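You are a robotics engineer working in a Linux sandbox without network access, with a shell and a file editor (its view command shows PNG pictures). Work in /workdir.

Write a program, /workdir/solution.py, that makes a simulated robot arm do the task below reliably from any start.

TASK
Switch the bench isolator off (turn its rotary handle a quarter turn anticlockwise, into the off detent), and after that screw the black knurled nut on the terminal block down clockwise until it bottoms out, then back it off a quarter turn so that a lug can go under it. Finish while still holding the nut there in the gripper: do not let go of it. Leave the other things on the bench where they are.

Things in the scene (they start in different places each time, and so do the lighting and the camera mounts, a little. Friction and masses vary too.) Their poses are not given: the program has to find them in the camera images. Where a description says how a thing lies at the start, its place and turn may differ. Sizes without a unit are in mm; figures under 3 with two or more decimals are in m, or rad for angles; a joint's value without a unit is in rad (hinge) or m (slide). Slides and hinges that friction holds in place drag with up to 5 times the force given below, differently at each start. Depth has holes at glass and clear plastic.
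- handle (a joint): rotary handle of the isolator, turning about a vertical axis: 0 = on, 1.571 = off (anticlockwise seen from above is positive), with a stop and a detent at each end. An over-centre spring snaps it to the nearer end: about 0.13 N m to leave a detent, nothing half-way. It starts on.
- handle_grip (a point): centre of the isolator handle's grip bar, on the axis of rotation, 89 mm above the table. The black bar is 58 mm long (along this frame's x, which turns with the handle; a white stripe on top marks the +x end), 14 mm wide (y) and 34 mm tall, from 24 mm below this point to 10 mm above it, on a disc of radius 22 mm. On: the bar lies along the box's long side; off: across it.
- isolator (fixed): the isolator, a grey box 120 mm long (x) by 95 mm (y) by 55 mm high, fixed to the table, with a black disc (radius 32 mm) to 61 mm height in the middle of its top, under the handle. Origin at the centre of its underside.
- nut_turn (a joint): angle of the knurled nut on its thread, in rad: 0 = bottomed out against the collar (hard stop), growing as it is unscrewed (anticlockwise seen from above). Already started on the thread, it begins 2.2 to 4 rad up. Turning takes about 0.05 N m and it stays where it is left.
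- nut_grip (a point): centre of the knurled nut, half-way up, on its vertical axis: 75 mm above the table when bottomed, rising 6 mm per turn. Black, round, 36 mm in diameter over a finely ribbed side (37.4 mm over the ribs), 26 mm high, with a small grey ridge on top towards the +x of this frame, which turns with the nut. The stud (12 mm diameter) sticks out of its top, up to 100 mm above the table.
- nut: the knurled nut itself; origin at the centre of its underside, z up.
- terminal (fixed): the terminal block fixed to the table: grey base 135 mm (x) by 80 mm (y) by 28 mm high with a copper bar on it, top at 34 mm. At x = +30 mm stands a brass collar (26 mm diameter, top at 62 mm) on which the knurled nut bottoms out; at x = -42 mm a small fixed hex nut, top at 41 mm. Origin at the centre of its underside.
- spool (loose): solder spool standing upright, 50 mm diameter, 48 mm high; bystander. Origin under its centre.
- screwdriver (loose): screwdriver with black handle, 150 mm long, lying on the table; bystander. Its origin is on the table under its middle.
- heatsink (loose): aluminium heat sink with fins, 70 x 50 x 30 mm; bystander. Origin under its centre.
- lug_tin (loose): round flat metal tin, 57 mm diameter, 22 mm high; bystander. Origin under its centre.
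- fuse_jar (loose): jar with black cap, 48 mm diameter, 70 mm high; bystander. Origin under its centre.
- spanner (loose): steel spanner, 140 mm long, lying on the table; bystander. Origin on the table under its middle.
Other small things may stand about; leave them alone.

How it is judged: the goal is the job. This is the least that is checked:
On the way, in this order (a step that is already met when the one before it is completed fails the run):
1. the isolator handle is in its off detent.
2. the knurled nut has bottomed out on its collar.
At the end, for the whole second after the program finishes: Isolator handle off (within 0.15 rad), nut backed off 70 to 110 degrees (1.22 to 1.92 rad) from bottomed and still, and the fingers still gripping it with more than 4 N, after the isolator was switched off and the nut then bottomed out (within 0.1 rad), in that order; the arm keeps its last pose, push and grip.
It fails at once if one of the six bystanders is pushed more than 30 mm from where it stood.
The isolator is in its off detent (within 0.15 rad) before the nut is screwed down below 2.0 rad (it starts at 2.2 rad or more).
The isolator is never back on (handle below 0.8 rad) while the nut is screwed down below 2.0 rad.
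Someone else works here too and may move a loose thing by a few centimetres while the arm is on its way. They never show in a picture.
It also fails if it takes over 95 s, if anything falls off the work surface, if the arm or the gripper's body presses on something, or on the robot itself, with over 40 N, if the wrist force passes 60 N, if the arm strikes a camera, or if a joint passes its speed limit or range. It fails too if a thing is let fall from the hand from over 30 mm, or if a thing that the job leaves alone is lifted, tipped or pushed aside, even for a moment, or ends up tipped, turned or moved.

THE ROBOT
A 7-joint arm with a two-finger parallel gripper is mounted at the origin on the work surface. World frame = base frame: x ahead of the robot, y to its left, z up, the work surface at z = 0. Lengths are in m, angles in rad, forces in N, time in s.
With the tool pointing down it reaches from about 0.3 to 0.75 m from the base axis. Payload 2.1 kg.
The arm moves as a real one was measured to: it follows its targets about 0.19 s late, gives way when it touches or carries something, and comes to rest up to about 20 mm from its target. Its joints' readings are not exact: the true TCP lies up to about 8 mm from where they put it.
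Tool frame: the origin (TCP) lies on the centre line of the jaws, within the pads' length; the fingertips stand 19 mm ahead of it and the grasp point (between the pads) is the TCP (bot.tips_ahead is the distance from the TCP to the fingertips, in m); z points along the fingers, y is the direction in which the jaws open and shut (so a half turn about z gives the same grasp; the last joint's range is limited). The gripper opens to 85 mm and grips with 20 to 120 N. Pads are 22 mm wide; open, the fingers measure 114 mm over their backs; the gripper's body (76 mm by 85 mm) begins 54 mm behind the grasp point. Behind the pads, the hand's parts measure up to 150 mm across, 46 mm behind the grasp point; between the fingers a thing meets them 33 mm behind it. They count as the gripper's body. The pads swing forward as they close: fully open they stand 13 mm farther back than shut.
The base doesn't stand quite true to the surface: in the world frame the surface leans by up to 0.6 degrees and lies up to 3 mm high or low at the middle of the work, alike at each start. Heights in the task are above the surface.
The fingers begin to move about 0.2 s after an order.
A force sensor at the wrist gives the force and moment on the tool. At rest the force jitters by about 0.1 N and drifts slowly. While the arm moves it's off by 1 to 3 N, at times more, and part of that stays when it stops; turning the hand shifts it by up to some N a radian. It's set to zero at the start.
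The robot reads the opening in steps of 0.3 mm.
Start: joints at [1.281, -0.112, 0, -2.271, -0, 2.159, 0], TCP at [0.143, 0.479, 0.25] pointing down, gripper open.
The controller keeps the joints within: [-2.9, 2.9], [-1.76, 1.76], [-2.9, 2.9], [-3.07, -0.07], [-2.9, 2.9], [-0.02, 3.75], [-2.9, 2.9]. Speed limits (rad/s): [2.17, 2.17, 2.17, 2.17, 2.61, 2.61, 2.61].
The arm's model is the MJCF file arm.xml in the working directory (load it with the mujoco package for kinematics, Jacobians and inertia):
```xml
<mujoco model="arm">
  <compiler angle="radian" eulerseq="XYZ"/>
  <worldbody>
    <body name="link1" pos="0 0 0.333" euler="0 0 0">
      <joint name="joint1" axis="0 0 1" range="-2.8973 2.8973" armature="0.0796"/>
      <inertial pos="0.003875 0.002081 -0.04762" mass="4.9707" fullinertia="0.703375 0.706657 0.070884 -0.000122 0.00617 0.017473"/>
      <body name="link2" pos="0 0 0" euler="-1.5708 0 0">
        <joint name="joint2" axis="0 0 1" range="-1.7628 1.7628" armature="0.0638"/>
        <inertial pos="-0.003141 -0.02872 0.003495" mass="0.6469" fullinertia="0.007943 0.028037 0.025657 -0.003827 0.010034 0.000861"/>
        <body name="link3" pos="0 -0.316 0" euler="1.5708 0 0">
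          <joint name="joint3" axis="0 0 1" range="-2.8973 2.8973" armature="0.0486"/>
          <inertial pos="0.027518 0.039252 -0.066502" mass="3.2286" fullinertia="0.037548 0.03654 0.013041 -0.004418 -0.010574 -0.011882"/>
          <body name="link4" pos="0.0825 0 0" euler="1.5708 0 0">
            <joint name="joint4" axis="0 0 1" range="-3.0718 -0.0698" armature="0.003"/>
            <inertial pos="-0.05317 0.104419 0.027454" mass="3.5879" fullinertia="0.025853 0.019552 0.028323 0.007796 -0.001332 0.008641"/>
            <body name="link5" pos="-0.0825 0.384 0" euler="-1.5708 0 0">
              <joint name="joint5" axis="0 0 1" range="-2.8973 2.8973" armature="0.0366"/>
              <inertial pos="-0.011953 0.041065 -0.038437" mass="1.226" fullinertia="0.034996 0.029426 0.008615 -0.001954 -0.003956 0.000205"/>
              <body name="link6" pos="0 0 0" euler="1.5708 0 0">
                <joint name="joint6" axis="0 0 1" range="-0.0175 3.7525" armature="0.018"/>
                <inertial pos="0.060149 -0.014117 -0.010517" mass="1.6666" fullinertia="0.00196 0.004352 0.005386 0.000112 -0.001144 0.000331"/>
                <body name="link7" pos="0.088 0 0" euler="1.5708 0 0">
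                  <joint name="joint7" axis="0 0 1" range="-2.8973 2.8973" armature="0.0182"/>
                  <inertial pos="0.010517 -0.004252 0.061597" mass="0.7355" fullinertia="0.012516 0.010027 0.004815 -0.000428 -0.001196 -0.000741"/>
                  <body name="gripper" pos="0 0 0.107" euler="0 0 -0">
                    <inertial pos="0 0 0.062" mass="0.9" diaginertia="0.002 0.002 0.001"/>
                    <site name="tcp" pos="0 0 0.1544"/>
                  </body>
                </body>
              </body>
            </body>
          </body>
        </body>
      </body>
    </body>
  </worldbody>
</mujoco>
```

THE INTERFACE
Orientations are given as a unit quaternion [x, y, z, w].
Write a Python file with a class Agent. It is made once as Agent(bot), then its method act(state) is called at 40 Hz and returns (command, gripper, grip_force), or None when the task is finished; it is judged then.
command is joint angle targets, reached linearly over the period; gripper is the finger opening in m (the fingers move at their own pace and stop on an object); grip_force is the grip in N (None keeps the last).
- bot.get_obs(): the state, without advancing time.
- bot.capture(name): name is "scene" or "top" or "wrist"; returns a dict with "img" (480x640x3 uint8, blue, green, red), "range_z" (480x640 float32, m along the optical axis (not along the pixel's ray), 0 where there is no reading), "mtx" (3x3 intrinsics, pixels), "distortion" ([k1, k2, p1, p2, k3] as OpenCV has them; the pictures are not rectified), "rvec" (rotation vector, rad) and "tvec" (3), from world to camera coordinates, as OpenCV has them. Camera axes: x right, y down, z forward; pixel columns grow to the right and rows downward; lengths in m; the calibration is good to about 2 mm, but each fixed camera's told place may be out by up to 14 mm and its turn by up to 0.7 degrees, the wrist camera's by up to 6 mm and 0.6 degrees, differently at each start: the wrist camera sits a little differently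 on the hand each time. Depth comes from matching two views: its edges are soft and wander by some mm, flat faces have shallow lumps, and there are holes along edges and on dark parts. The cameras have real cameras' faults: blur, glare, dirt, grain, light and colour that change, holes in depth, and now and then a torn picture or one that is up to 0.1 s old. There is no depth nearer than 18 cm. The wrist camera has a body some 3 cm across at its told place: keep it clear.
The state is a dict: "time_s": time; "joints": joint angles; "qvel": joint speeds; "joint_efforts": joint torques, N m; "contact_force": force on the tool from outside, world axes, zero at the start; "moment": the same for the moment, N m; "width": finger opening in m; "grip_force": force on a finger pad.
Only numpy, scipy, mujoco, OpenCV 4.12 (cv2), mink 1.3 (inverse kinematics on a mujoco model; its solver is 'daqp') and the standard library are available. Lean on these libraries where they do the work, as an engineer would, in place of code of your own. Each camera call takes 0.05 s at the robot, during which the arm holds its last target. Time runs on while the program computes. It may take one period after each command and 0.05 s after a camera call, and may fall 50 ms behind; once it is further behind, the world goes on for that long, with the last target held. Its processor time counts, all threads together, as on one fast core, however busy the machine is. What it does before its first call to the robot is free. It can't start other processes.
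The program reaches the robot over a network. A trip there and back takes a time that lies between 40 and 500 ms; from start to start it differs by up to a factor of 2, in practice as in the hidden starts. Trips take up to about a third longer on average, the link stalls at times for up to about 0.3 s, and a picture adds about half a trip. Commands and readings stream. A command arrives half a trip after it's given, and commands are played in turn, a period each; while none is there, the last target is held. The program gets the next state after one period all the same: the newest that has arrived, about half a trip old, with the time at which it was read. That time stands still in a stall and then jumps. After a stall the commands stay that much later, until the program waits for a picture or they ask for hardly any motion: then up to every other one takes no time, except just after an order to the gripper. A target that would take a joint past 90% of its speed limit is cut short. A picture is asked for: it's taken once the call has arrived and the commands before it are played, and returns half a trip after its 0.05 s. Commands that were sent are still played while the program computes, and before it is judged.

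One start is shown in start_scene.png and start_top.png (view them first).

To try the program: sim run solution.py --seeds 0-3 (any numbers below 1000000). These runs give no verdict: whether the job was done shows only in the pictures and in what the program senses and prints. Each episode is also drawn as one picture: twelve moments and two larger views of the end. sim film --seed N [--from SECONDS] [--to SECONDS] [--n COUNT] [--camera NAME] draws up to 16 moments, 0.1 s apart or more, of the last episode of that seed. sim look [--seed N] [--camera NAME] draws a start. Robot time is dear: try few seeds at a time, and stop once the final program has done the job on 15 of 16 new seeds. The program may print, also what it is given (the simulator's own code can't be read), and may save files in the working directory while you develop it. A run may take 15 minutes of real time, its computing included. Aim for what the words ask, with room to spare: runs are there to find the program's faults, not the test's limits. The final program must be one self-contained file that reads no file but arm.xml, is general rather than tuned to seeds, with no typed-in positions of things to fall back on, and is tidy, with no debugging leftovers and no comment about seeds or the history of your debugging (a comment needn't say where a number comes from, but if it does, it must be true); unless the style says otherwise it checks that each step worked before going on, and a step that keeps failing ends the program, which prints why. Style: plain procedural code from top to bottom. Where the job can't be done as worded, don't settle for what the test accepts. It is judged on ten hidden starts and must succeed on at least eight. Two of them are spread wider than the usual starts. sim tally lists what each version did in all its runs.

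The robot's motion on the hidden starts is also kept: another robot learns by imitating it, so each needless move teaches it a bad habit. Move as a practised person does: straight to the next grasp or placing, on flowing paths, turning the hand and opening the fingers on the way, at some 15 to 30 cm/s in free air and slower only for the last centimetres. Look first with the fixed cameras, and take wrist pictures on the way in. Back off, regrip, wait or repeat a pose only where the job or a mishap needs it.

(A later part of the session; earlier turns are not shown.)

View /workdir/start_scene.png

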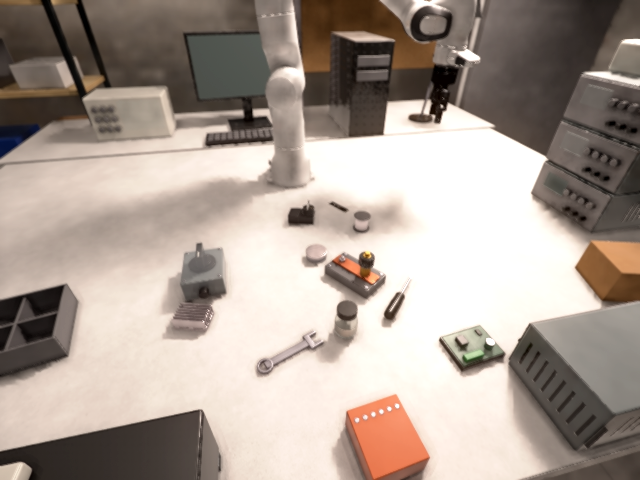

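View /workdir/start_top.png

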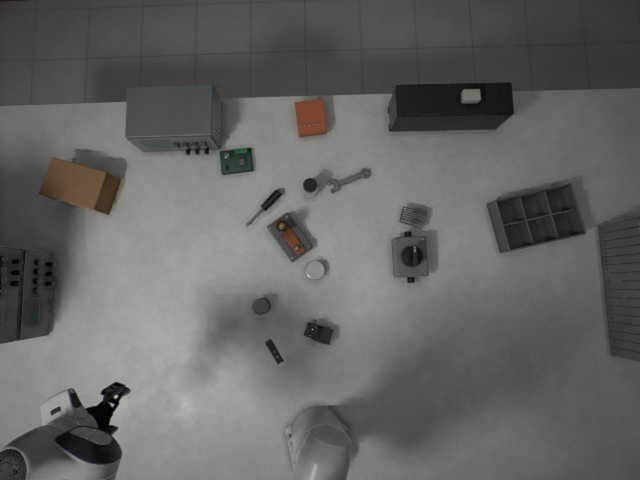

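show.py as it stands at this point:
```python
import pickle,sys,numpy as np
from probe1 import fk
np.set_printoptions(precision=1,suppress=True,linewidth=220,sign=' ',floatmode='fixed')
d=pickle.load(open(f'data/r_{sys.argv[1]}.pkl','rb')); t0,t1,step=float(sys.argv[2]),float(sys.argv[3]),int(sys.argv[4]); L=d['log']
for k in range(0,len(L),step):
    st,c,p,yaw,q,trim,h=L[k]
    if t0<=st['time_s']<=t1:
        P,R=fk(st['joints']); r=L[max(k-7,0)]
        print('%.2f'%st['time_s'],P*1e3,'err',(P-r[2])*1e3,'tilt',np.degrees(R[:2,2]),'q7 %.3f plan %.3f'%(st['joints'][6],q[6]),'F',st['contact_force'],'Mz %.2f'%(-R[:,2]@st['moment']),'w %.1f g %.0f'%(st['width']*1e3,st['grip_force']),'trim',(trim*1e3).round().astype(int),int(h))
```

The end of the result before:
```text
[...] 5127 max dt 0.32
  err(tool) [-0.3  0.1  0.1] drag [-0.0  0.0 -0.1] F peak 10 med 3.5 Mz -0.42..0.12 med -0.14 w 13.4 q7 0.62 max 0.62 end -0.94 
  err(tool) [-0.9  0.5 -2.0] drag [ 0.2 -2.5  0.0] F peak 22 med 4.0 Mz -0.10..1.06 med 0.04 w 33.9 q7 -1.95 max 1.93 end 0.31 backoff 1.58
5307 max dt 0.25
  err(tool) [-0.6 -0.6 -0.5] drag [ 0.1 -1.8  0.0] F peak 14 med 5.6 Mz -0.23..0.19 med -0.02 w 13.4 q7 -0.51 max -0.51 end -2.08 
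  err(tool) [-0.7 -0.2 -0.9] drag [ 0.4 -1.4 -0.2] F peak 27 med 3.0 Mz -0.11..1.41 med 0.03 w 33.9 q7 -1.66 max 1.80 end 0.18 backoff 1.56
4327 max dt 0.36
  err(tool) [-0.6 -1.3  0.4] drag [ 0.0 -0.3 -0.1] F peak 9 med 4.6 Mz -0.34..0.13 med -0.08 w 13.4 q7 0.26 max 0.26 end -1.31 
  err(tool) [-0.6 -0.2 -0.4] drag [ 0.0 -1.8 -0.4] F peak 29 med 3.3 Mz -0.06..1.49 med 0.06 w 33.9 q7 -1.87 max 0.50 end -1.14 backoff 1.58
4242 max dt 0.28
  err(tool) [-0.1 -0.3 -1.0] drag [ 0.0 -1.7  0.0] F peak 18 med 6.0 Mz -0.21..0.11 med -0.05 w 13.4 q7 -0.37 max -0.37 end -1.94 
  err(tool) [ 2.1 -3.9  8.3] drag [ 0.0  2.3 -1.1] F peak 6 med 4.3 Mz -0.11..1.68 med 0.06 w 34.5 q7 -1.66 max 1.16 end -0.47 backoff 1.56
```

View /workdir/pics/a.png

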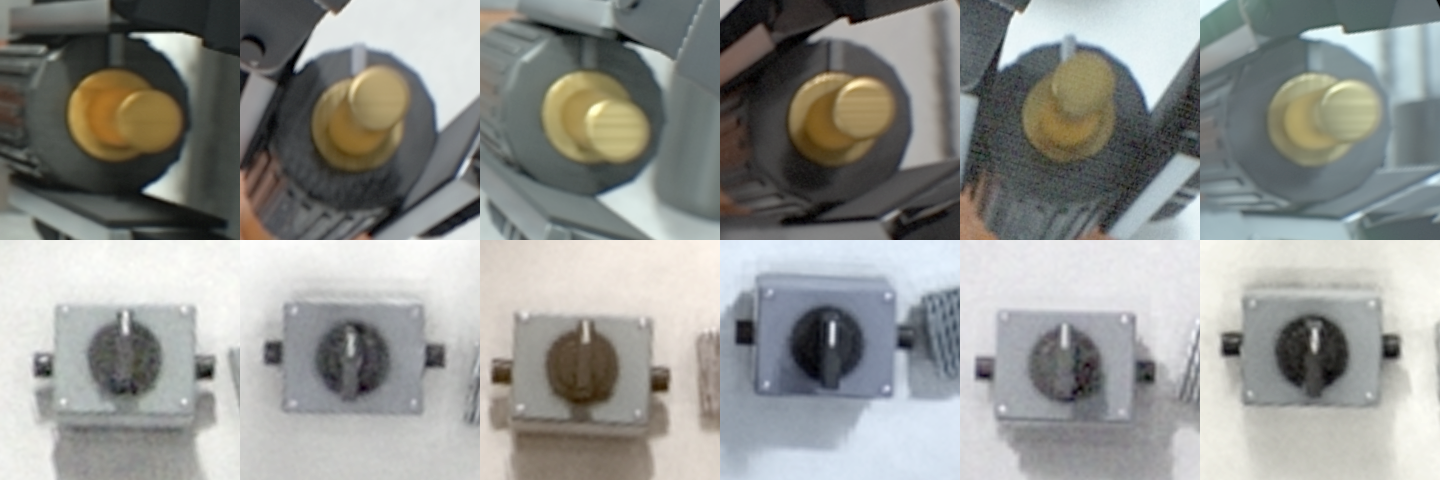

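```bash
cd /workdir; python show.py 4242 9.3 13.6 2 | cut -c1-190; python show.py 4887 3.6 5 1 | cut -c1-190
```

```text
9.32 [ 484.4   44.7  197.8] err [ 0.2  4.7 -0.8] tilt [-0.2 -0.0] q7 -1.724 plan -1.689 F [ 1.1 -0.3 -0.4] Mz -0.00 w 64.1 g 0 trim [ 0 -1  1 -1  0 -1  0] 0
9.37 [ 486.9   56.0  198.5] err [-0.1  2.4 -1.7] tilt [-0.3 -0.1] q7 -1.715 plan -1.680 F [ 0.1 -0.4  0.3] Mz 0.00 w 64.1 g 0 trim [ 0 -1  1  0  0 -1  0] 0
9.42 [ 489.9   69.6  199.2] err [ 0.0  2.3 -2.4] tilt [-0.4 -0.1] q7 -1.705 plan -1.672 F [-0.7  0.1 -0.7] Mz -0.01 w 64.1 g 0 trim [ 0 -1  1  0  0 -1  0] 0
9.47 [ 492.8   83.2  200.0] err [ 0.1  2.2 -3.0] tilt [-0.4 -0.1] q7 -1.695 plan -1.664 F [-0.7 -0.8 -1.7] Mz -0.01 w 64.1 g 0 trim [ 0 -1  1  0  0 -1  0] 0
9.52 [ 495.7   96.8  200.9] err [ 0.1  2.2 -3.4] tilt [-0.4 -0.1] q7 -1.686 plan -1.656 F [-0.2 -0.4  0.3] Mz -0.00 w 64.1 g 0 trim [ 0 -1  0  0  0 -1  0] 0
9.57 [ 499.0  112.7  202.0] err [ 0.6  4.4 -3.5] tilt [-0.5 -0.1] q7 -1.676 plan -1.649 F [ 0.3  1.2 -0.3] Mz -0.00 w 64.1 g 0 trim [ 0 -1  0  0  0 -1  0] 0
9.62 [ 501.3  124.1  202.8] err [ 0.1  2.2 -3.8] tilt [-0.5 -0.1] q7 -1.669 plan -1.643 F [-0.6  1.4  0.5] Mz 0.01 w 64.1 g 0 trim [ 0 -1  0  0  0  0  0] 0
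9.68 [ 504.6  140.1  204.0] err [ 0.5  4.4 -3.7] tilt [-0.5 -0.1] q7 -1.660 plan -1.638 F [-0.2  1.2  0.2] Mz -0.00 w 64.1 g 0 trim [ 0 -1  0  0  0  0  0] 0
9.72 [ 507.3  153.8  205.1] err [ 0.3  4.4 -3.6] tilt [-0.5 -0.1] q7 -1.653 plan -1.632 F [ 0.2 -0.4 -0.1] Mz -0.00 w 64.1 g 0 trim [ 0 -1  0  0  0  0  0] 0
9.78 [ 510.0  167.5  206.1] err [ 0.2  4.4 -3.6] tilt [-0.5 -0.1] q7 -1.647 plan -1.628 F [-0.2 -0.1 -0.8] Mz 0.00 w 64.1 g 0 trim [ 0 -1  0  0  0  0  0] 0
9.82 [ 512.7  181.1  207.0] err [ 0.0  4.3 -3.5] tilt [-0.5 -0.1] q7 -1.641 plan -1.624 F [-0.6 -0.7  0.2] Mz 0.00 w 64.1 g 0 trim [ 0 -1  0  0  0  0  0] 0
9.88 [ 515.3  194.8  207.8] err [-0.1  4.3 -3.5] tilt [-0.5 -0.2] q7 -1.636 plan -1.621 F [ 1.0  0.5  0.2] Mz -0.01 w 64.1 g 0 trim [ 0  0  0  0  0  0  0] 0
9.92 [ 517.6  206.2  208.5] err [-0.8  1.9 -3.6] tilt [-0.5 -0.2] q7 -1.632 plan -1.618 F [ 0.5 -0.9 -0.0] Mz 0.00 w 64.1 g 0 trim [ 0  0  0  0  0  0  0] 0
9.97 [ 520.3  219.8  209.1] err [-0.9  1.9 -3.5] tilt [-0.5 -0.2] q7 -1.628 plan -1.616 F [ 0.6 -1.2  0.0] Mz 0.00 w 64.1 g 0 trim [ 0  0  0  0  0  0  0] 0
10.02 [ 522.9  233.5  209.7] err [-1.1  1.8 -3.5] tilt [-0.5 -0.2] q7 -1.624 plan -1.614 F [ 0.1  2.0 -0.7] Mz 0.01 w 64.1 g 0 trim [ 0  0  0  0  0  0  0] 0
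10.07 [ 525.6  247.1  210.1] err [-1.3  1.7 -3.5] tilt [-0.5 -0.2] q7 -1.621 plan -1.613 F [-0.3 -0.4 -1.6] Mz -0.00 w 64.1 g 0 trim [ 0  0  0  0  0  0  0] 0
10.12 [ 528.7  263.0  210.5] err [-1.0  3.9 -3.4] tilt [-0.5 -0.2] q7 -1.618 plan -1.612 F [ 0.6  0.7 -0.4] Mz 0.01 w 64.1 g 0 trim [ 0  0  0  0  0  0  0] 0
10.17 [ 530.9  274.4  210.7] err [-1.7  1.5 -3.5] tilt [-0.5 -0.2] q7 -1.616 plan -1.612 F [-0.6 -0.3  0.2] Mz 0.00 w 64.1 g 0 trim [ 0  0  0  0  0  0  0] 0
10.22 [ 533.6  288.0  210.8] err [-1.8  1.4 -3.5] tilt [-0.5 -0.2] q7 -1.615 plan -1.612 F [-1.0  1.1 -0.6] Mz 0.00 w 64.1 g 0 trim [ 0  0  0  0  0  0  0] 0
10.27 [ 536.3  301.7  210.8] err [-2.0  1.3 -3.5] tilt [-0.5 -0.2] q7 -1.614 plan -1.613 F [-0.0  0.5  0.1] Mz -0.01 w 64.1 g 0 trim [ 0  0  0  0  0  0  0] 0
10.32 [ 538.9  315.3  210.5] err [-2.2  1.2 -3.5] tilt [-0.5 -0.2] q7 -1.614 plan -1.614 F [-0.9  1.0 -0.9] Mz 0.01 w 64.1 g 0 trim [ 0  0  0  0  0  0  0] 0
10.37 [ 541.6  328.9  210.2] err [-2.4  1.1 -3.5] tilt [-0.5 -0.3] q7 -1.614 plan -1.616 F [-1.8  0.3 -0.2] Mz 0.01 w 64.1 g 0 trim [ 0  0  0  0  0  0  0] 0
10.43 [ 544.6  344.7  209.4] err [-2.2  3.2 -3.6] tilt [-0.5 -0.3] q7 -1.614 plan -1.618 F [ 0.1 -0.1  0.8] Mz 0.01 w 64.1 g 0 trim [ 0  0  0  0  0  0  0] 0
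10.47 [ 547.3  358.2  208.4] err [-2.4  3.1 -3.6] tilt [-0.5 -0.3] q7 -1.614 plan -1.620 F [ 0.0 -0.8 -0.7] Mz -0.01 w 64.1 g 0 trim [ 0  0  0  0  0  0  0] 0
10.53 [ 550.0  371.0  207.0] err [-2.4  3.1 -3.5] tilt [-0.5 -0.3] q7 -1.614 plan -1.622 F [-0.4 -0.6  1.4] Mz 0.01 w 64.1 g 0 trim [ 0  0  0  0  0  0  0] 0
10.57 [ 552.5  382.7  205.2] err [-2.2  3.2 -3.4] tilt [-0.4 -0.3] q7 -1.614 plan -1.626 F [-0.1  1.0  2.1] Mz 0.00 w 64.1 g 0 trim [ 0  0  0  0  0  0  0] 0
10.62 [ 554.9  392.7  202.8] err [-1.9  3.3 -3.3] tilt [-0.4 -0.2] q7 -1.616 plan -1.629 F [-1.0  0.9  2.1] Mz -0.01 w 64.1 g 0 trim [ 0  0  0  0  0  0  0] 0
10.68 [ 557.0  400.4  199.8] err [-1.4  3.4 -3.1] tilt [-0.3 -0.2] q7 -1.618 plan -1.631 F [-0.8  2.0  1.4] Mz -0.01 w 64.1 g 0 trim [ 0  0  0  0  0  0  0] 0
10.72 [ 558.3  404.8  196.9] err [-1.2  2.7 -2.0] tilt [-0.3 -0.1] q7 -1.621 plan -1.632 F [-0.8  3.0  0.4] Mz -0.01 w 64.1 g 0 trim [ 0  0  0  0  0  0  0] 0
10.78 [ 558.8  406.8  192.9] err [-1.0  2.9 -1.8] tilt [-0.3 -0.2] q7 -1.625 plan -1.633 F [-0.3  1.3 -0.3] Mz -0.00 w 64.1 g 0 trim [ 0  0  0  0  0  0  0] 0
10.82 [ 559.3  406.7  190.6] err [-0.6  2.4 -1.3] tilt [-0.4 -0.2] q7 -1.629 plan -1.633 F [-0.1  0.3 -0.3] Mz -0.01 w 64.1 g 0 trim [ 0  0  0 -1  0  0  0] 0
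11.02 [ 559.9  406.6  189.5] err [-0.0  2.3 -1.0] tilt [-0.3 -0.2] q7 -1.631 plan -1.633 F [ 0.1  0.4  0.1] Mz -0.00 w 64.1 g 0 trim [-1 -1  0 -2  0  1  0] 0
11.07 [ 559.6  406.8  189.4] err [-0.2  2.5 -0.7] tilt [-0.3 -0.2] q7 -1.631 plan -1.634 F [-0.1  0.4 -0.0] Mz -0.01 w 64.1 g 0 trim [-1 -2  0 -3  0  2  0] 0
11.12 [ 559.4  407.0  189.3] err [-0.4  2.7 -0.7] tilt [-0.3 -0.2] q7 -1.632 plan -1.635 F [-0.2  0.5 -0.1] Mz -0.00 w 64.1 g 0 trim [-1 -3  0 -4  0  3 -1] 0
11.18 [ 559.4  407.0  188.9] err [-0.6  2.8 -0.9] tilt [-0.3 -0.2] q7 -1.632 plan -1.638 F [-0.4  0.5  0.7] Mz -0.00 w 64.1 g 0 trim [-2 -4  0 -5  0  4 -1] 0
11.22 [ 559.6  406.9  188.3] err [-0.7  2.8 -0.8] tilt [-0.3 -0.3] q7 -1.632 plan -1.640 F [-1.0  0.1  0.7] Mz 0.00 w 64.1 g 0 trim [-2 -5  1 -6  0  5 -1] 0
11.28 [ 560.6  406.2  186.1] err [-0.6  2.6 -1.3] tilt [-0.3 -0.3] q7 -1.632 plan -1.643 F [-0.7  0.2  1.7] Mz -0.01 w 64.1 g 0 trim [-3 -6  1 -7  0  6 -1] 0
11.32 [ 562.0  405.2  182.9] err [-0.5  2.2 -1.6] tilt [-0.3 -0.3] q7 -1.634 plan -1.646 F [-0.8  0.1  1.1] Mz -0.01 w 64.1 g 0 trim [-4 -7  1 -8  0  7 -1] 0
11.37 [ 563.6  404.0  179.1] err [-0.6  1.9 -1.0] tilt [-0.3 -0.3] q7 -1.636 plan -1.649 F [-1.1  1.3  0.2] Mz -0.01 w 64.1 g 0 trim [-4 -8  2 -9  0  8 -1] 0
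11.37 [ 563.6  404.0  179.1] err [-2.6  2.9  4.5] tilt [-0.3 -0.3] q7 -1.636 plan -1.651 F [-1.1  1.3  0.2] Mz -0.01 w 64.1 g 0 trim [ -5  -9   2 -10   0   9  -2] 0
11.37 [ 563.6  404.0  179.1] err [-4.7  3.9 11.1] tilt [-0.3 -0.3] q7 -1.636 plan -1.653 F [-1.1  1.3  0.2] Mz -0.01 w 64.1 g 0 trim [ -6 -10   2 -11   0  10  -2] 0
11.37 [ 563.6  404.0  179.1] err [-6.7  4.9 18.2] tilt [-0.3 -0.3] q7 -1.636 plan -1.654 F [-1.1  1.3  0.2] Mz -0.01 w 64.1 g 0 trim [ -7 -10   3 -12   0  11  -2] 0
11.37 [ 563.6  404.0  179.1] err [-8.3  5.7 25.4] tilt [-0.3 -0.3] q7 -1.636 plan -1.655 F [-1.1  1.3  0.2] Mz -0.01 w 64.1 g 0 trim [ -8  -9   3 -13   0  12  -3] 0
11.37 [ 563.6  404.0  179.1] err [-9.8  6.4 32.6] tilt [-0.3 -0.3] q7 -1.636 plan -1.656 F [-1.1  1.3  0.2] Mz -0.01 w 64.1 g 0 trim [ -9  -8   4 -14   0  13  -4] 0
11.68 [ 576.6  393.3  143.4] err [ 2.0 -3.8  4.3] tilt [-0.4 -0.4] q7 -1.655 plan -1.657 F [ 0.1 -0.5 -0.8] Mz -0.00 w 64.1 g 0 trim [ -8  -9   4 -15   0  14  -4] 0
11.72 [ 576.7  393.2  141.7] err [ 1.2 -3.4  9.9] tilt [-0.4 -0.5] q7 -1.656 plan -1.657 F [-0.1 -0.4 -0.8] Mz -0.00 w 64.1 g 0 trim [ -8 -10   5 -16   0  15  -3] 0
11.78 [ 576.8  393.3  141.3] err [ 0.6 -3.0 16.9] tilt [-0.4 -0.4] q7 -1.656 plan -1.657 F [-0.6  0.0 -0.5] Mz 0.00 w 64.1 g 0 trim [ -8 -11   5 -17   0  16  -3] 0
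11.82 [ 577.2  393.5  141.5] err [ 0.5 -2.5 24.2] tilt [-0.3 -0.4] q7 -1.656 plan -1.657 F [-0.4 -0.3  0.2] Mz 0.00 w 64.1 g 0 trim [ -7 -10   5 -18   0  17  -3] 0
11.87 [ 577.9  394.1  141.1] err [ 0.9 -1.8 30.5] tilt [-0.2 -0.3] q7 -1.656 plan -1.657 F [-0.7  0.2  0.9] Mz -0.00 w 64.1 g 0 trim [ -7  -9   6 -19   0  18  -3] 0
11.92 [ 578.8  394.6  139.5] err [ 1.6 -1.2 34.7] tilt [-0.0 -0.2] q7 -1.656 plan -1.657 F [ 0.2  0.3  1.8] Mz -0.00 w 64.1 g 0 trim [ -7  -8   6 -20   0  19  -3] 0
11.93 [ 578.9  394.6  139.0] err [ 1.7 -1.1 39.2] tilt [ 0.0 -0.1] q7 -1.656 plan -1.657 F [ 0.6  0.2  1.8] Mz 0.00 w 64.1 g 0 trim [ -8  -7   7 -21   0  20  -3] 0
12.02 [ 579.7  394.3  130.2] err [ 2.5 -1.4 34.3] tilt [ 0.2  0.0] q7 -1.658 plan -1.657 F [-0.2  0.7  1.3] Mz 0.00 w 64.1 g 0 trim [ -8  -6   7 -22   0  21  -3] 0
12.07 [ 579.6  393.3  121.6] err [ 2.4 -2.5 28.6] tilt [ 0.3  0.0] q7 -1.659 plan -1.657 F [ 0.0  0.7 -0.3] Mz 0.02 w 64.1 g 0 trim [ -8  -5   7 -22   0  22  -3] 0
12.12 [ 579.4  392.4  114.9] err [ 2.2 -3.4 23.9] tilt [ 0.3  0.0] q7 -1.660 plan -1.657 F [ 0.1  0.6  0.7] Mz -0.00 w 64.1 g 0 trim [ -7  -4   8 -22   0  23  -3] 0
12.17 [ 579.1  391.5  107.3] err [ 1.9 -4.3 17.3] tilt [ 0.3  0.0] q7 -1.661 plan -1.657 F [-0.1  0.3 -0.9] Mz 0.01 w 64.1 g 0 trim [ -7  -3   8 -22   0  24  -2] 0
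12.22 [ 578.8  390.8   99.7] err [ 1.6 -4.9 10.2] tilt [ 0.2  0.0] q7 -1.661 plan -1.657 F [ 0.4  0.2 -0.2] Mz 0.01 w 64.1 g 0 trim [ -7  -2   9 -21   0  25  -2] 0
12.28 [ 578.5  390.5   94.5] err [ 1.3 -5.2  5.1] tilt [ 0.2 -0.0] q7 -1.662 plan -1.657 F [ 0.3 -0.1 -0.9] Mz -0.00 w 64.1 g 0 trim [ -7  -1   9 -20   0  25  -1] 0
12.32 [ 578.3  390.4   91.2] err [ 1.1 -5.4  1.8] tilt [ 0.2 -0.0] q7 -1.662 plan -1.657 F [-0.0  0.2 -0.8] Mz 0.00 w 64.1 g 0 trim [ -6   0   9 -19   0  24  -1] 0
12.37 [ 578.0  390.2   88.4] err [ 0.8 -5.5 -1.0] tilt [ 0.2 -0.0] q7 -1.662 plan -1.657 F [-0.3  0.3 -0.6] Mz -0.00 w 64.1 g 0 trim [ -6   0  10 -18   0  23   0] 0
12.43 [ 577.7  390.0   86.3] err [ 0.4 -5.7 -3.1] tilt [ 0.2 -0.0] q7 -1.662 plan -1.657 F [-0.2 -0.2 -0.5] Mz 0.01 w 64.1 g 0 trim [ -6   1  10 -17   0  22   0] 0
12.47 [ 577.4  390.0   85.5] err [ 0.2 -5.8 -4.0] tilt [ 0.2 -0.0] q7 -1.662 plan -1.657 F [-0.5 -0.0 -0.1] Mz 0.00 w 64.1 g 0 trim [ -5   1  11 -16   0  21   1] 0
12.53 [ 577.0  389.9   84.7] err [-0.2 -5.8 -4.7] tilt [ 0.1 -0.0] q7 -1.662 plan -1.657 F [-0.2 -0.2  0.0] Mz 0.00 w 64.1 g 0 trim [ -5   2  11 -15   0  20   1] 0
12.57 [ 576.7  390.1   84.2] err [-0.6 -5.7 -5.2] tilt [ 0.1 -0.0] q7 -1.662 plan -1.657 F [-0.2 -0.2  0.2] Mz 0.00 w 64.1 g 0 trim [ -5   2  11 -14   0  19   2] 0
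12.62 [ 576.4  390.3   83.7] err [-0.8 -5.4 -5.8] tilt [ 0.1 -0.0] q7 -1.662 plan -1.657 F [-0.0  0.6  0.1] Mz -0.00 w 64.1 g 0 trim [ -4   3  12 -13   0  18   2] 0
12.67 [ 576.3  390.6   83.2] err [-1.0 -5.2 -6.2] tilt [ 0.1 -0.0] q7 -1.662 plan -1.657 F [-0.1  0.4 -0.1] Mz -0.01 w 64.1 g 0 trim [ -4   3  12 -12   0  17   3] 0
12.72 [ 576.0  391.1   82.7] err [-1.2 -4.7 -6.7] tilt [ 0.1  0.0] q7 -1.662 plan -1.657 F [-0.1  0.2  0.3] Mz 0.00 w 64.1 g 0 trim [ -4   3  12 -11   0  16   3] 0
12.77 [ 575.8  391.4   82.3] err [-1.5 -4.4 -7.1] tilt [ 0.1  0.0] q7 -1.662 plan -1.657 F [-0.1  0.4  0.0] Mz 0.01 w 64.1 g 0 trim [ -3   3  12 -10   0  15   3] 0
12.82 [ 575.4  391.7   81.9] err [-1.8 -4.1 -7.5] tilt [ 0.0  0.0] q7 -1.662 plan -1.657 F [ 0.1  0.2  0.2] Mz -0.01 w 64.1 g 0 trim [-3  3 12 -9  0 14  4] 0
12.88 [ 575.0  392.1   81.5] err [-2.3 -3.7 -7.9] tilt [ 0.0  0.0] q7 -1.662 plan -1.657 F [-0.3  0.4 -0.0] Mz 0.00 w 64.1 g 0 trim [-3  3 12 -8  0 13  4] 0
12.93 [ 574.6  392.4   81.3] err [-2.6 -3.3 -8.1] tilt [-0.0  0.0] q7 -1.662 plan -1.657 F [-0.3  0.3  0.1] Mz 0.00 w 64.1 g 0 trim [-2  3 12 -7  0 12  5] 0
12.97 [ 574.4  392.7   81.2] err [-2.8 -3.0 -8.2] tilt [-0.0  0.1] q7 -1.662 plan -1.657 F [-0.2  0.3  0.1] Mz -0.00 w 64.1 g 0 trim [-2  3 12 -6  0 11  5] 0
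13.03 [ 574.1  393.1   81.1] err [-3.1 -2.6 -8.3] tilt [-0.1  0.1] q7 -1.662 plan -1.657 F [-0.1  0.2  0.2] Mz 0.01 w 64.1 g 0 trim [-2  3 12 -5 -1 10  6] 0
13.07 [ 573.9  393.5   81.2] err [-3.4 -2.3 -8.3] tilt [-0.1  0.1] q7 -1.662 plan -1.657 F [-0.1  0.0  0.2] Mz -0.01 w 64.1 g 0 trim [-1  3 11 -4 -1  9  6] 0
13.12 [ 573.7  393.7   81.1] err [-3.6 -2.0 -8.3] tilt [-0.1  0.1] q7 -1.662 plan -1.657 F [-0.4  0.1  0.2] Mz -0.00 w 64.1 g 0 trim [-1  3 11 -3 -1  8  7] 0
13.17 [ 573.5  394.0   81.1] err [-3.7 -1.8 -8.3] tilt [-0.1  0.1] q7 -1.662 plan -1.657 F [-0.2  0.2  0.4] Mz 0.00 w 64.1 g 0 trim [-1  3 11 -2 -1  7  7] 0
13.22 [ 573.3  394.3   81.1] err [-4.0 -1.5 -8.3] tilt [-0.1  0.1] q7 -1.662 plan -1.657 F [-0.3  0.1  0.1] Mz -0.00 w 64.1 g 0 trim [-1  3 10 -1 -1  6  8] 0
13.27 [ 573.2  394.4   81.1] err [-4.1 -1.3 -8.3] tilt [-0.1  0.1] q7 -1.662 plan -1.657 F [-0.0  0.0 -0.1] Mz 0.00 w 64.1 g 0 trim [ 0  3 10  0 -1  5  8] 0
13.32 [ 573.0  394.6   81.1] err [-4.2 -1.1 -8.3] tilt [-0.1  0.2] q7 -1.662 plan -1.657 F [ 0.2 -0.1 -0.1] Mz 0.00 w 64.1 g 0 trim [ 0  3  9  1 -1  4  9] 0
13.38 [ 572.9  394.8   81.1] err [-4.3 -0.9 -8.3] tilt [-0.1  0.2] q7 -1.662 plan -1.657 F [-0.1 -0.3  0.0] Mz 0.00 w 60.3 g 0 trim [ 0  2  9  2 -1  3  9] 0
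13.43 [ 572.9  394.9   81.1] err [-4.4 -0.9 -8.3] tilt [-0.1  0.2] q7 -1.662 plan -1.657 F [-0.2  0.1 -0.0] Mz 0.00 w 53.2 g 0 trim [ 1  2  8  3 -1  3  9] 1
13.47 [ 572.8  395.0   81.2] err [-4.4 -0.8 -8.3] tilt [-0.1  0.2] q7 -1.662 plan -1.657 F [-0.1  0.1  0.0] Mz 0.00 w 46.0 g 0 trim [ 1  2  8  3 -1  3  9] 1
13.52 [ 572.9  395.0   81.1] err [-4.4 -0.8 -8.3] tilt [-0.1  0.2] q7 -1.662 plan -1.657 F [ 1.5  1.7  0.0] Mz 0.11 w 39.5 g 5 trim [ 1  2  8  3 -1  3  9] 1
13.57 [ 574.6  396.4   82.2] err [-2.6  0.6 -7.2] tilt [ 0.2  0.4] q7 -1.662 plan -1.650 F [-2.4 -1.7 -1.2] Mz 0.01 w 34.5 g 73 trim [ 1  2  8  3 -1  3  9] 1
3.61 [ 486.5  292.5   97.0] err [-2.2  1.2 -2.0] tilt [ 0.1 -0.1] q7 0.766 plan 0.764 F [-0.4 -0.3 -0.4] Mz -0.00 w 42.0 g 0 trim [-9 -6 11 -2  0  0  3] 0
3.63 [ 486.6  292.6   95.7] err [-2.1  1.3 -1.6] tilt [ 0.1 -0.1] q7 0.766 plan 0.764 F [-0.3 -0.3 -0.5] Mz -0.00 w 42.0 g 0 trim [-10  -6  11  -2   0   0   3] 0
3.66 [ 486.7  292.6   94.7] err [-2.0  1.4 -1.3] tilt [ 0.1 -0.1] q7 0.766 plan 0.764 F [-0.3 -0.5 -0.7] Mz -0.00 w 42.0 g 0 trim [-10  -6  12  -1   0   0   3] 0
3.68 [ 486.8  292.7   93.9] err [-1.9  1.4 -1.0] tilt [ 0.1 -0.0] q7 0.767 plan 0.764 F [-0.4 -0.9 -0.1] Mz 0.00 w 42.0 g 0 trim [-11  -5  12  -1   0   0   3] 0
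3.71 [ 487.0  292.7   93.4] err [-1.8  1.5 -0.6] tilt [ 0.1 -0.0] q7 0.767 plan 0.764 F [-0.2 -0.1 -0.3] Mz -0.00 w 42.0 g 0 trim [-11  -5  12  -1   0  -1   3] 0
3.73 [ 487.0  292.8   93.0] err [-1.7  1.5 -0.3] tilt [ 0.1 -0.0] q7 0.767 plan 0.764 F [-0.3 -0.4 -0.3] Mz -0.00 w 42.0 g 0 trim [-12  -5  13  -1   0  -1   2] 0
3.76 [ 487.1  292.8   92.9] err [-1.7  1.6 -0.1] tilt [ 0.2 -0.0] q7 0.767 plan 0.764 F [-0.3 -0.1 -0.2] Mz -0.00 w 42.0 g 0 trim [-12  -5  13  -1   0  -1   2] 0
3.78 [ 487.2  292.9   92.8] err [-1.6  1.6  0.2] tilt [ 0.2 -0.0] q7 0.767 plan 0.764 F [-0.4  0.1 -0.1] Mz -0.00 w 42.0 g 0 trim [-13  -5  13   0   0  -1   2] 0
3.81 [ 487.2  292.9   92.8] err [-1.5  1.7  0.4] tilt [ 0.2 -0.0] q7 0.767 plan 0.764 F [-0.3  0.1  0.3] Mz 0.01 w 42.0 g 0 trim [-13  -5  13   0   0  -1   2] 0
3.83 [ 487.3  293.0   92.9] err [-1.4  1.7  0.5] tilt [ 0.2  0.0] q7 0.767 plan 0.764 F [-0.2 -0.1  0.4] Mz -0.00 w 42.0 g 0 trim [-14  -5  14   0   0  -1   2] 0
3.87 [ 487.3  293.0   92.9] err [-1.4  1.7  0.5] tilt [ 0.2  0.0] q7 0.767 plan 0.764 F [-0.2 -0.2  0.3] Mz -0.01 w 42.0 g 0 trim [-14  -4  14   0   0  -2   2] 0
3.88 [ 487.3  293.0   92.9] err [-1.4  1.7  0.5] tilt [ 0.2  0.0] q7 0.767 plan 0.764 F [-0.4 -0.0  0.3] Mz -0.00 w 42.0 g 0 trim [-15  -4  14   1   0  -2   2] 0
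3.91 [ 487.3  293.0   92.9] err [-1.4  1.7  0.5] tilt [ 0.2  0.0] q7 0.767 plan 0.764 F [-0.1 -0.2  0.2] Mz -0.00 w 42.0 g 0 trim [-15  -4  14   1   0  -2   1] 0
3.93 [ 487.3  293.0   92.9] err [-1.4  1.7  0.5] tilt [ 0.2  0.0] q7 0.767 plan 0.764 F [-0.2 -0.1  0.2] Mz -0.00 w 42.0 g 0 trim [-16  -4  15   1   0  -2   1] 0
3.96 [ 487.3  293.0   92.9] err [-1.4  1.7  0.5] tilt [ 0.2  0.0] q7 0.767 plan 0.764 F [-0.3 -0.1  0.2] Mz -0.00 w 42.0 g 0 trim [-16  -4  15   1   0  -3   1] 0
3.98 [ 487.3  293.0   92.9] err [-1.4  1.7  0.5] tilt [ 0.2  0.0] q7 0.767 plan 0.764 F [-0.2 -0.0  0.3] Mz -0.00 w 42.0 g 0 trim [-17  -4  15   1   0  -3   1] 0
4.01 [ 487.3  293.0   92.9] err [-1.4  1.7  0.5] tilt [ 0.2  0.0] q7 0.767 plan 0.764 F [ 0.0 -0.2  0.2] Mz 0.01 w 39.5 g 0 trim [-17  -3  16   2   0  -3   1] 0
4.03 [ 487.3  293.0   92.9] err [-1.4  1.7  0.5] tilt [ 0.2  0.0] q7 0.767 plan 0.764 F [-0.2 -0.1  0.1] Mz 0.00 w 36.1 g 0 trim [-18  -3  16   2   0  -3   1] 0
4.06 [ 487.3  293.0   92.9] err [-1.4  1.7  0.5] tilt [ 0.2  0.0] q7 0.767 plan 0.764 F [-0.1 -0.1  0.1] Mz -0.00 w 32.3 g 0 trim [-18  -3  16   2   0  -3   1] 1
4.08 [ 487.3  293.0   92.9] err [-1.4  1.7  0.5] tilt [ 0.2  0.0] q7 0.767 plan 0.764 F [-0.1 -0.3  0.1] Mz -0.00 w 28.6 g 0 trim [-18  -3  16   2   0  -3   1] 1
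4.11 [ 487.3  293.0   92.8] err [-1.4  1.7  0.5] tilt [ 0.2  0.0] q7 0.767 plan 0.764 F [-0.2  0.0  0.2] Mz -0.01 w 24.9 g 0 trim [-18  -3  16   2   0  -3   1] 1
4.13 [ 487.3  293.0   92.8] err [-1.4  1.7  0.5] tilt [ 0.2  0.0] q7 0.767 plan 0.764 F [-0.3 -0.0  0.2] Mz -0.00 w 21.1 g 0 trim [-18  -3  16   2   0  -3   1] 1
4.16 [ 487.3  293.0   92.8] err [-1.5  1.7  0.5] tilt [ 0.2  0.0] q7 0.767 plan 0.764 F [-0.4 -0.1  0.3] Mz 0.00 w 17.4 g 0 trim [-18  -3  16   2   0  -3   1] 1
4.18 [ 487.2  292.1   92.8] err [-1.6  0.8  0.5] tilt [ 0.2 -0.1] q7 0.767 plan 0.764 F [ -8.4 -14.4  17.4] Mz 0.24 w 14.0 g 12 trim [-18  -6  15   1   0  -5   0] 1
4.21 [ 487.0  291.4   93.0] err [-1.8  0.2  0.7] tilt [ 0.1 -0.1] q7 0.767 plan 0.764 F [ -0.9   3.8 -11.4] Mz 0.36 w 13.4 g 45 trim [-18  -5  16   1   0  -4   0] 1
4.23 [ 487.0  291.7   92.9] err [-1.8  0.4  0.6] tilt [ 0.1 -0.1] q7 0.767 plan 0.762 F [-2.1 -4.9  7.2] Mz 0.45 w 13.4 g 48 trim [-18  -5  15   0   0  -5   0] 1
4.26 [ 487.0  291.6   93.0] err [-1.7  0.4  0.6] tilt [ 0.1 -0.1] q7 0.767 plan 0.758 F [-3.6 -1.7  5.6] Mz 0.42 w 13.4 g 47 trim [-18  -6  15   0   0  -5   0] 1
4.28 [ 487.0  291.6   93.0] err [-1.7  0.4  0.6] tilt [ 0.1 -0.1] q7 0.767 plan 0.752 F [-2.6 -2.9  3.5] Mz 0.41 w 13.4 g 47 trim [-18  -6  15   0   0  -5   0] 1
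4.31 [ 487.0  291.6   93.0] err [-1.7  0.4  0.6] tilt [ 0.1 -0.1] q7 0.767 plan 0.742 F [-3.4 -1.9  4.3] Mz 0.43 w 13.4 g 47 trim [-18  -6  15   0   0  -5   0] 1
4.34 [ 487.0  291.6   92.9] err [-1.7  0.4  0.6] tilt [ 0.1 -0.1] q7 0.767 plan 0.728 F [-2.8 -2.6  4.6] Mz 0.42 w 13.4 g 47 trim [-18  -7  15   0   0  -5   0] 1
4.36 [ 487.0  291.6   93.0] err [-1.7  0.3  0.6] tilt [ 0.1 -0.1] q7 0.767 plan 0.711 F [-3.4 -2.1  4.4] Mz 0.44 w 13.4 g 47 trim [-18  -7  15   0   0  -6   0] 1
4.38 [ 487.0  291.6   93.0] err [-1.7  0.4  0.6] tilt [ 0.1 -0.1] q7 0.767 plan 0.690 F [-2.8 -2.7  4.3] Mz 0.41 w 13.4 g 47 trim [-18  -8  15   0   0  -6   0] 1
4.41 [ 487.0  291.6   92.9] err [-1.7  0.3  0.6] tilt [ 0.1 -0.1] q7 0.766 plan 0.665 F [-3.5 -2.2  4.7] Mz 0.32 w 13.4 g 47 trim [-18  -8  15   0   0  -6   0] 1
4.43 [ 487.0  291.6   93.0] err [-1.7  0.4  0.6] tilt [ 0.1 -0.1] q7 0.761 plan 0.636 F [-3.0 -2.6  4.5] Mz 0.09 w 13.4 g 47 trim [-18  -8  15   0   0  -6   0] 1
4.46 [ 487.0  291.6   93.0] err [-1.7  0.4  0.6] tilt [ 0.1 -0.1] q7 0.753 plan 0.605 F [-3.5 -1.5  4.3] Mz -0.18 w 13.4 g 47 trim [-18  -9  16  -1   0  -6   0] 1
4.48 [ 487.0  291.6   93.0] err [-1.7  0.3  0.6] tilt [ 0.1 -0.1] q7 0.744 plan 0.572 F [-3.3 -2.2  4.8] Mz -0.19 w 13.4 g 47 trim [-18  -9  16  -1   0  -7   0] 1
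4.51 [ 487.0  291.6   92.9] err [-1.7  0.3  0.6] tilt [ 0.1 -0.1] q7 0.730 plan 0.538 F [-4.0 -1.8  5.0] Mz -0.20 w 13.4 g 47 trim [-18  -9  16  -1   0  -7   1] 1
4.53 [ 487.0  291.6   93.0] err [-1.7  0.3  0.6] tilt [ 0.1 -0.1] q7 0.713 plan 0.503 F [-3.8 -2.5  4.7] Mz -0.19 w 13.4 g 47 trim [-18 -10  16  -1   0  -7   1] 1
4.56 [ 487.0  291.6   92.9] err [-1.7  0.4  0.6] tilt [ 0.1 -0.1] q7 0.691 plan 0.468 F [-2.8 -2.3  4.1] Mz -0.20 w 13.4 g 47 trim [-18 -10  16  -1   0  -7   1] 1
4.58 [ 487.0  291.6   93.0] err [-1.7  0.4  0.6] tilt [ 0.1 -0.1] q7 0.665 plan 0.433 F [-3.3 -2.8  4.7] Mz -0.19 w 13.4 g 47 trim [-18 -11  16  -1   0  -8   1] 1
4.61 [ 487.0  291.6   92.9] err [-1.7  0.3  0.6] tilt [ 0.1 -0.1] q7 0.635 plan 0.398 F [-3.0 -3.8  5.5] Mz -0.18 w 13.4 g 47 trim [-18 -11  16  -2   0  -8   1] 1
4.63 [ 487.0  291.6   93.0] err [-1.7  0.3  0.6] tilt [ 0.1 -0.1] q7 0.602 plan 0.363 F [-3.4 -3.3  5.7] Mz -0.17 w 13.4 g 47 trim [-18 -12  16  -2   0  -8   0] 1
4.66 [ 487.0  291.6   93.0] err [-1.7  0.3  0.6] tilt [ 0.1 -0.1] q7 0.568 plan 0.328 F [-3.3 -3.2  5.7] Mz -0.17 w 13.4 g 47 trim [-18 -12  16  -2   0  -9   0] 1
4.68 [ 487.0  291.6   92.9] err [-1.7  0.4  0.6] tilt [ 0.1 -0.1] q7 0.532 plan 0.293 F [-3.6 -3.8  6.1] Mz -0.16 w 13.4 g 47 trim [-18 -13  16  -2   0  -9   0] 1
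4.71 [ 487.0  291.6   93.0] err [-1.7  0.4  0.6] tilt [ 0.1 -0.1] q7 0.496 plan 0.258 F [-3.3 -4.6  6.2] Mz -0.14 w 13.4 g 47 trim [-18 -13  15  -2   0  -9   0] 1
4.73 [ 487.0  291.6   92.9] err [-1.7  0.3  0.6] tilt [ 0.1 -0.1] q7 0.460 plan 0.223 F [-2.5 -4.1  6.4] Mz -0.14 w 13.4 g 47 trim [-18 -14  15  -3   0 -10   0] 1
4.76 [ 487.1  291.6   93.0] err [-1.7  0.3  0.6] tilt [ 0.1 -0.1] q7 0.424 plan 0.188 F [-2.9 -3.6  5.7] Mz -0.14 w 13.4 g 47 trim [-18 -15  15  -3   0 -10   0] 1
4.78 [ 487.1  291.6   93.0] err [-1.7  0.3  0.6] tilt [ 0.1 -0.1] q7 0.388 plan 0.153 F [-3.3 -3.5  5.1] Mz -0.12 w 13.4 g 47 trim [-18 -15  15  -3   0 -10   0] 1
4.81 [ 487.1  291.6   93.0] err [-1.7  0.3  0.6] tilt [ 0.1 -0.1] q7 0.353 plan 0.119 F [-2.8 -2.9  4.6] Mz -0.13 w 13.4 g 47 trim [-18 -16  15  -3   0 -11   0] 1
4.83 [ 487.1  291.5   93.0] err [-1.7  0.3  0.6] tilt [ 0.1 -0.1] q7 0.317 plan 0.084 F [-2.9 -3.1  5.2] Mz -0.11 w 13.4 g 47 trim [-18 -16  15  -3   0 -11   0] 1
4.86 [ 487.1  291.5   93.0] err [-1.7  0.3  0.6] tilt [ 0.1 -0.1] q7 0.282 plan 0.049 F [-2.9 -3.8  4.2] Mz -0.12 w 13.4 g 47 trim [-19 -16  15  -3   0 -11   0] 1
4.88 [ 487.1  291.5   93.0] err [-1.7  0.3  0.6] tilt [ 0.1 -0.1] q7 0.247 plan 0.014 F [-3.0 -4.3  5.4] Mz -0.12 w 13.4 g 47 trim [-19 -17  15  -4   0 -11   0] 1
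4.91 [ 487.1  291.5   93.0] err [-1.7  0.3  0.6] tilt [ 0.1 -0.1] q7 0.211 plan -0.021 F [-3.8 -4.3  4.1] Mz -0.10 w 13.4 g 47 trim [-19 -17  15  -4   0 -12   0] 1
4.93 [ 487.1  291.5   93.0] err [-1.6  0.3  0.7] tilt [ 0.1 -0.1] q7 0.176 plan -0.056 F [-4.2 -3.7  4.2] Mz -0.10 w 13.4 g 47 trim [-19 -18  15  -4   0 -12   0] 1
4.96 [ 487.1  291.5   93.0] err [-1.7  0.3  0.6] tilt [ 0.1 -0.1] q7 0.141 plan -0.091 F [-4.3 -3.9  3.8] Mz -0.09 w 13.4 g 47 trim [-19 -18  15  -4   0 -12   0] 1
4.98 [ 487.1  291.5   93.0] err [-1.6  0.2  0.6] tilt [ 0.1 -0.1] q7 0.105 plan -0.126 F [-3.8 -4.1  2.6] Mz -0.08 w 13.4 g 47 trim [-19 -18  15  -5   0 -12   0] 1
```

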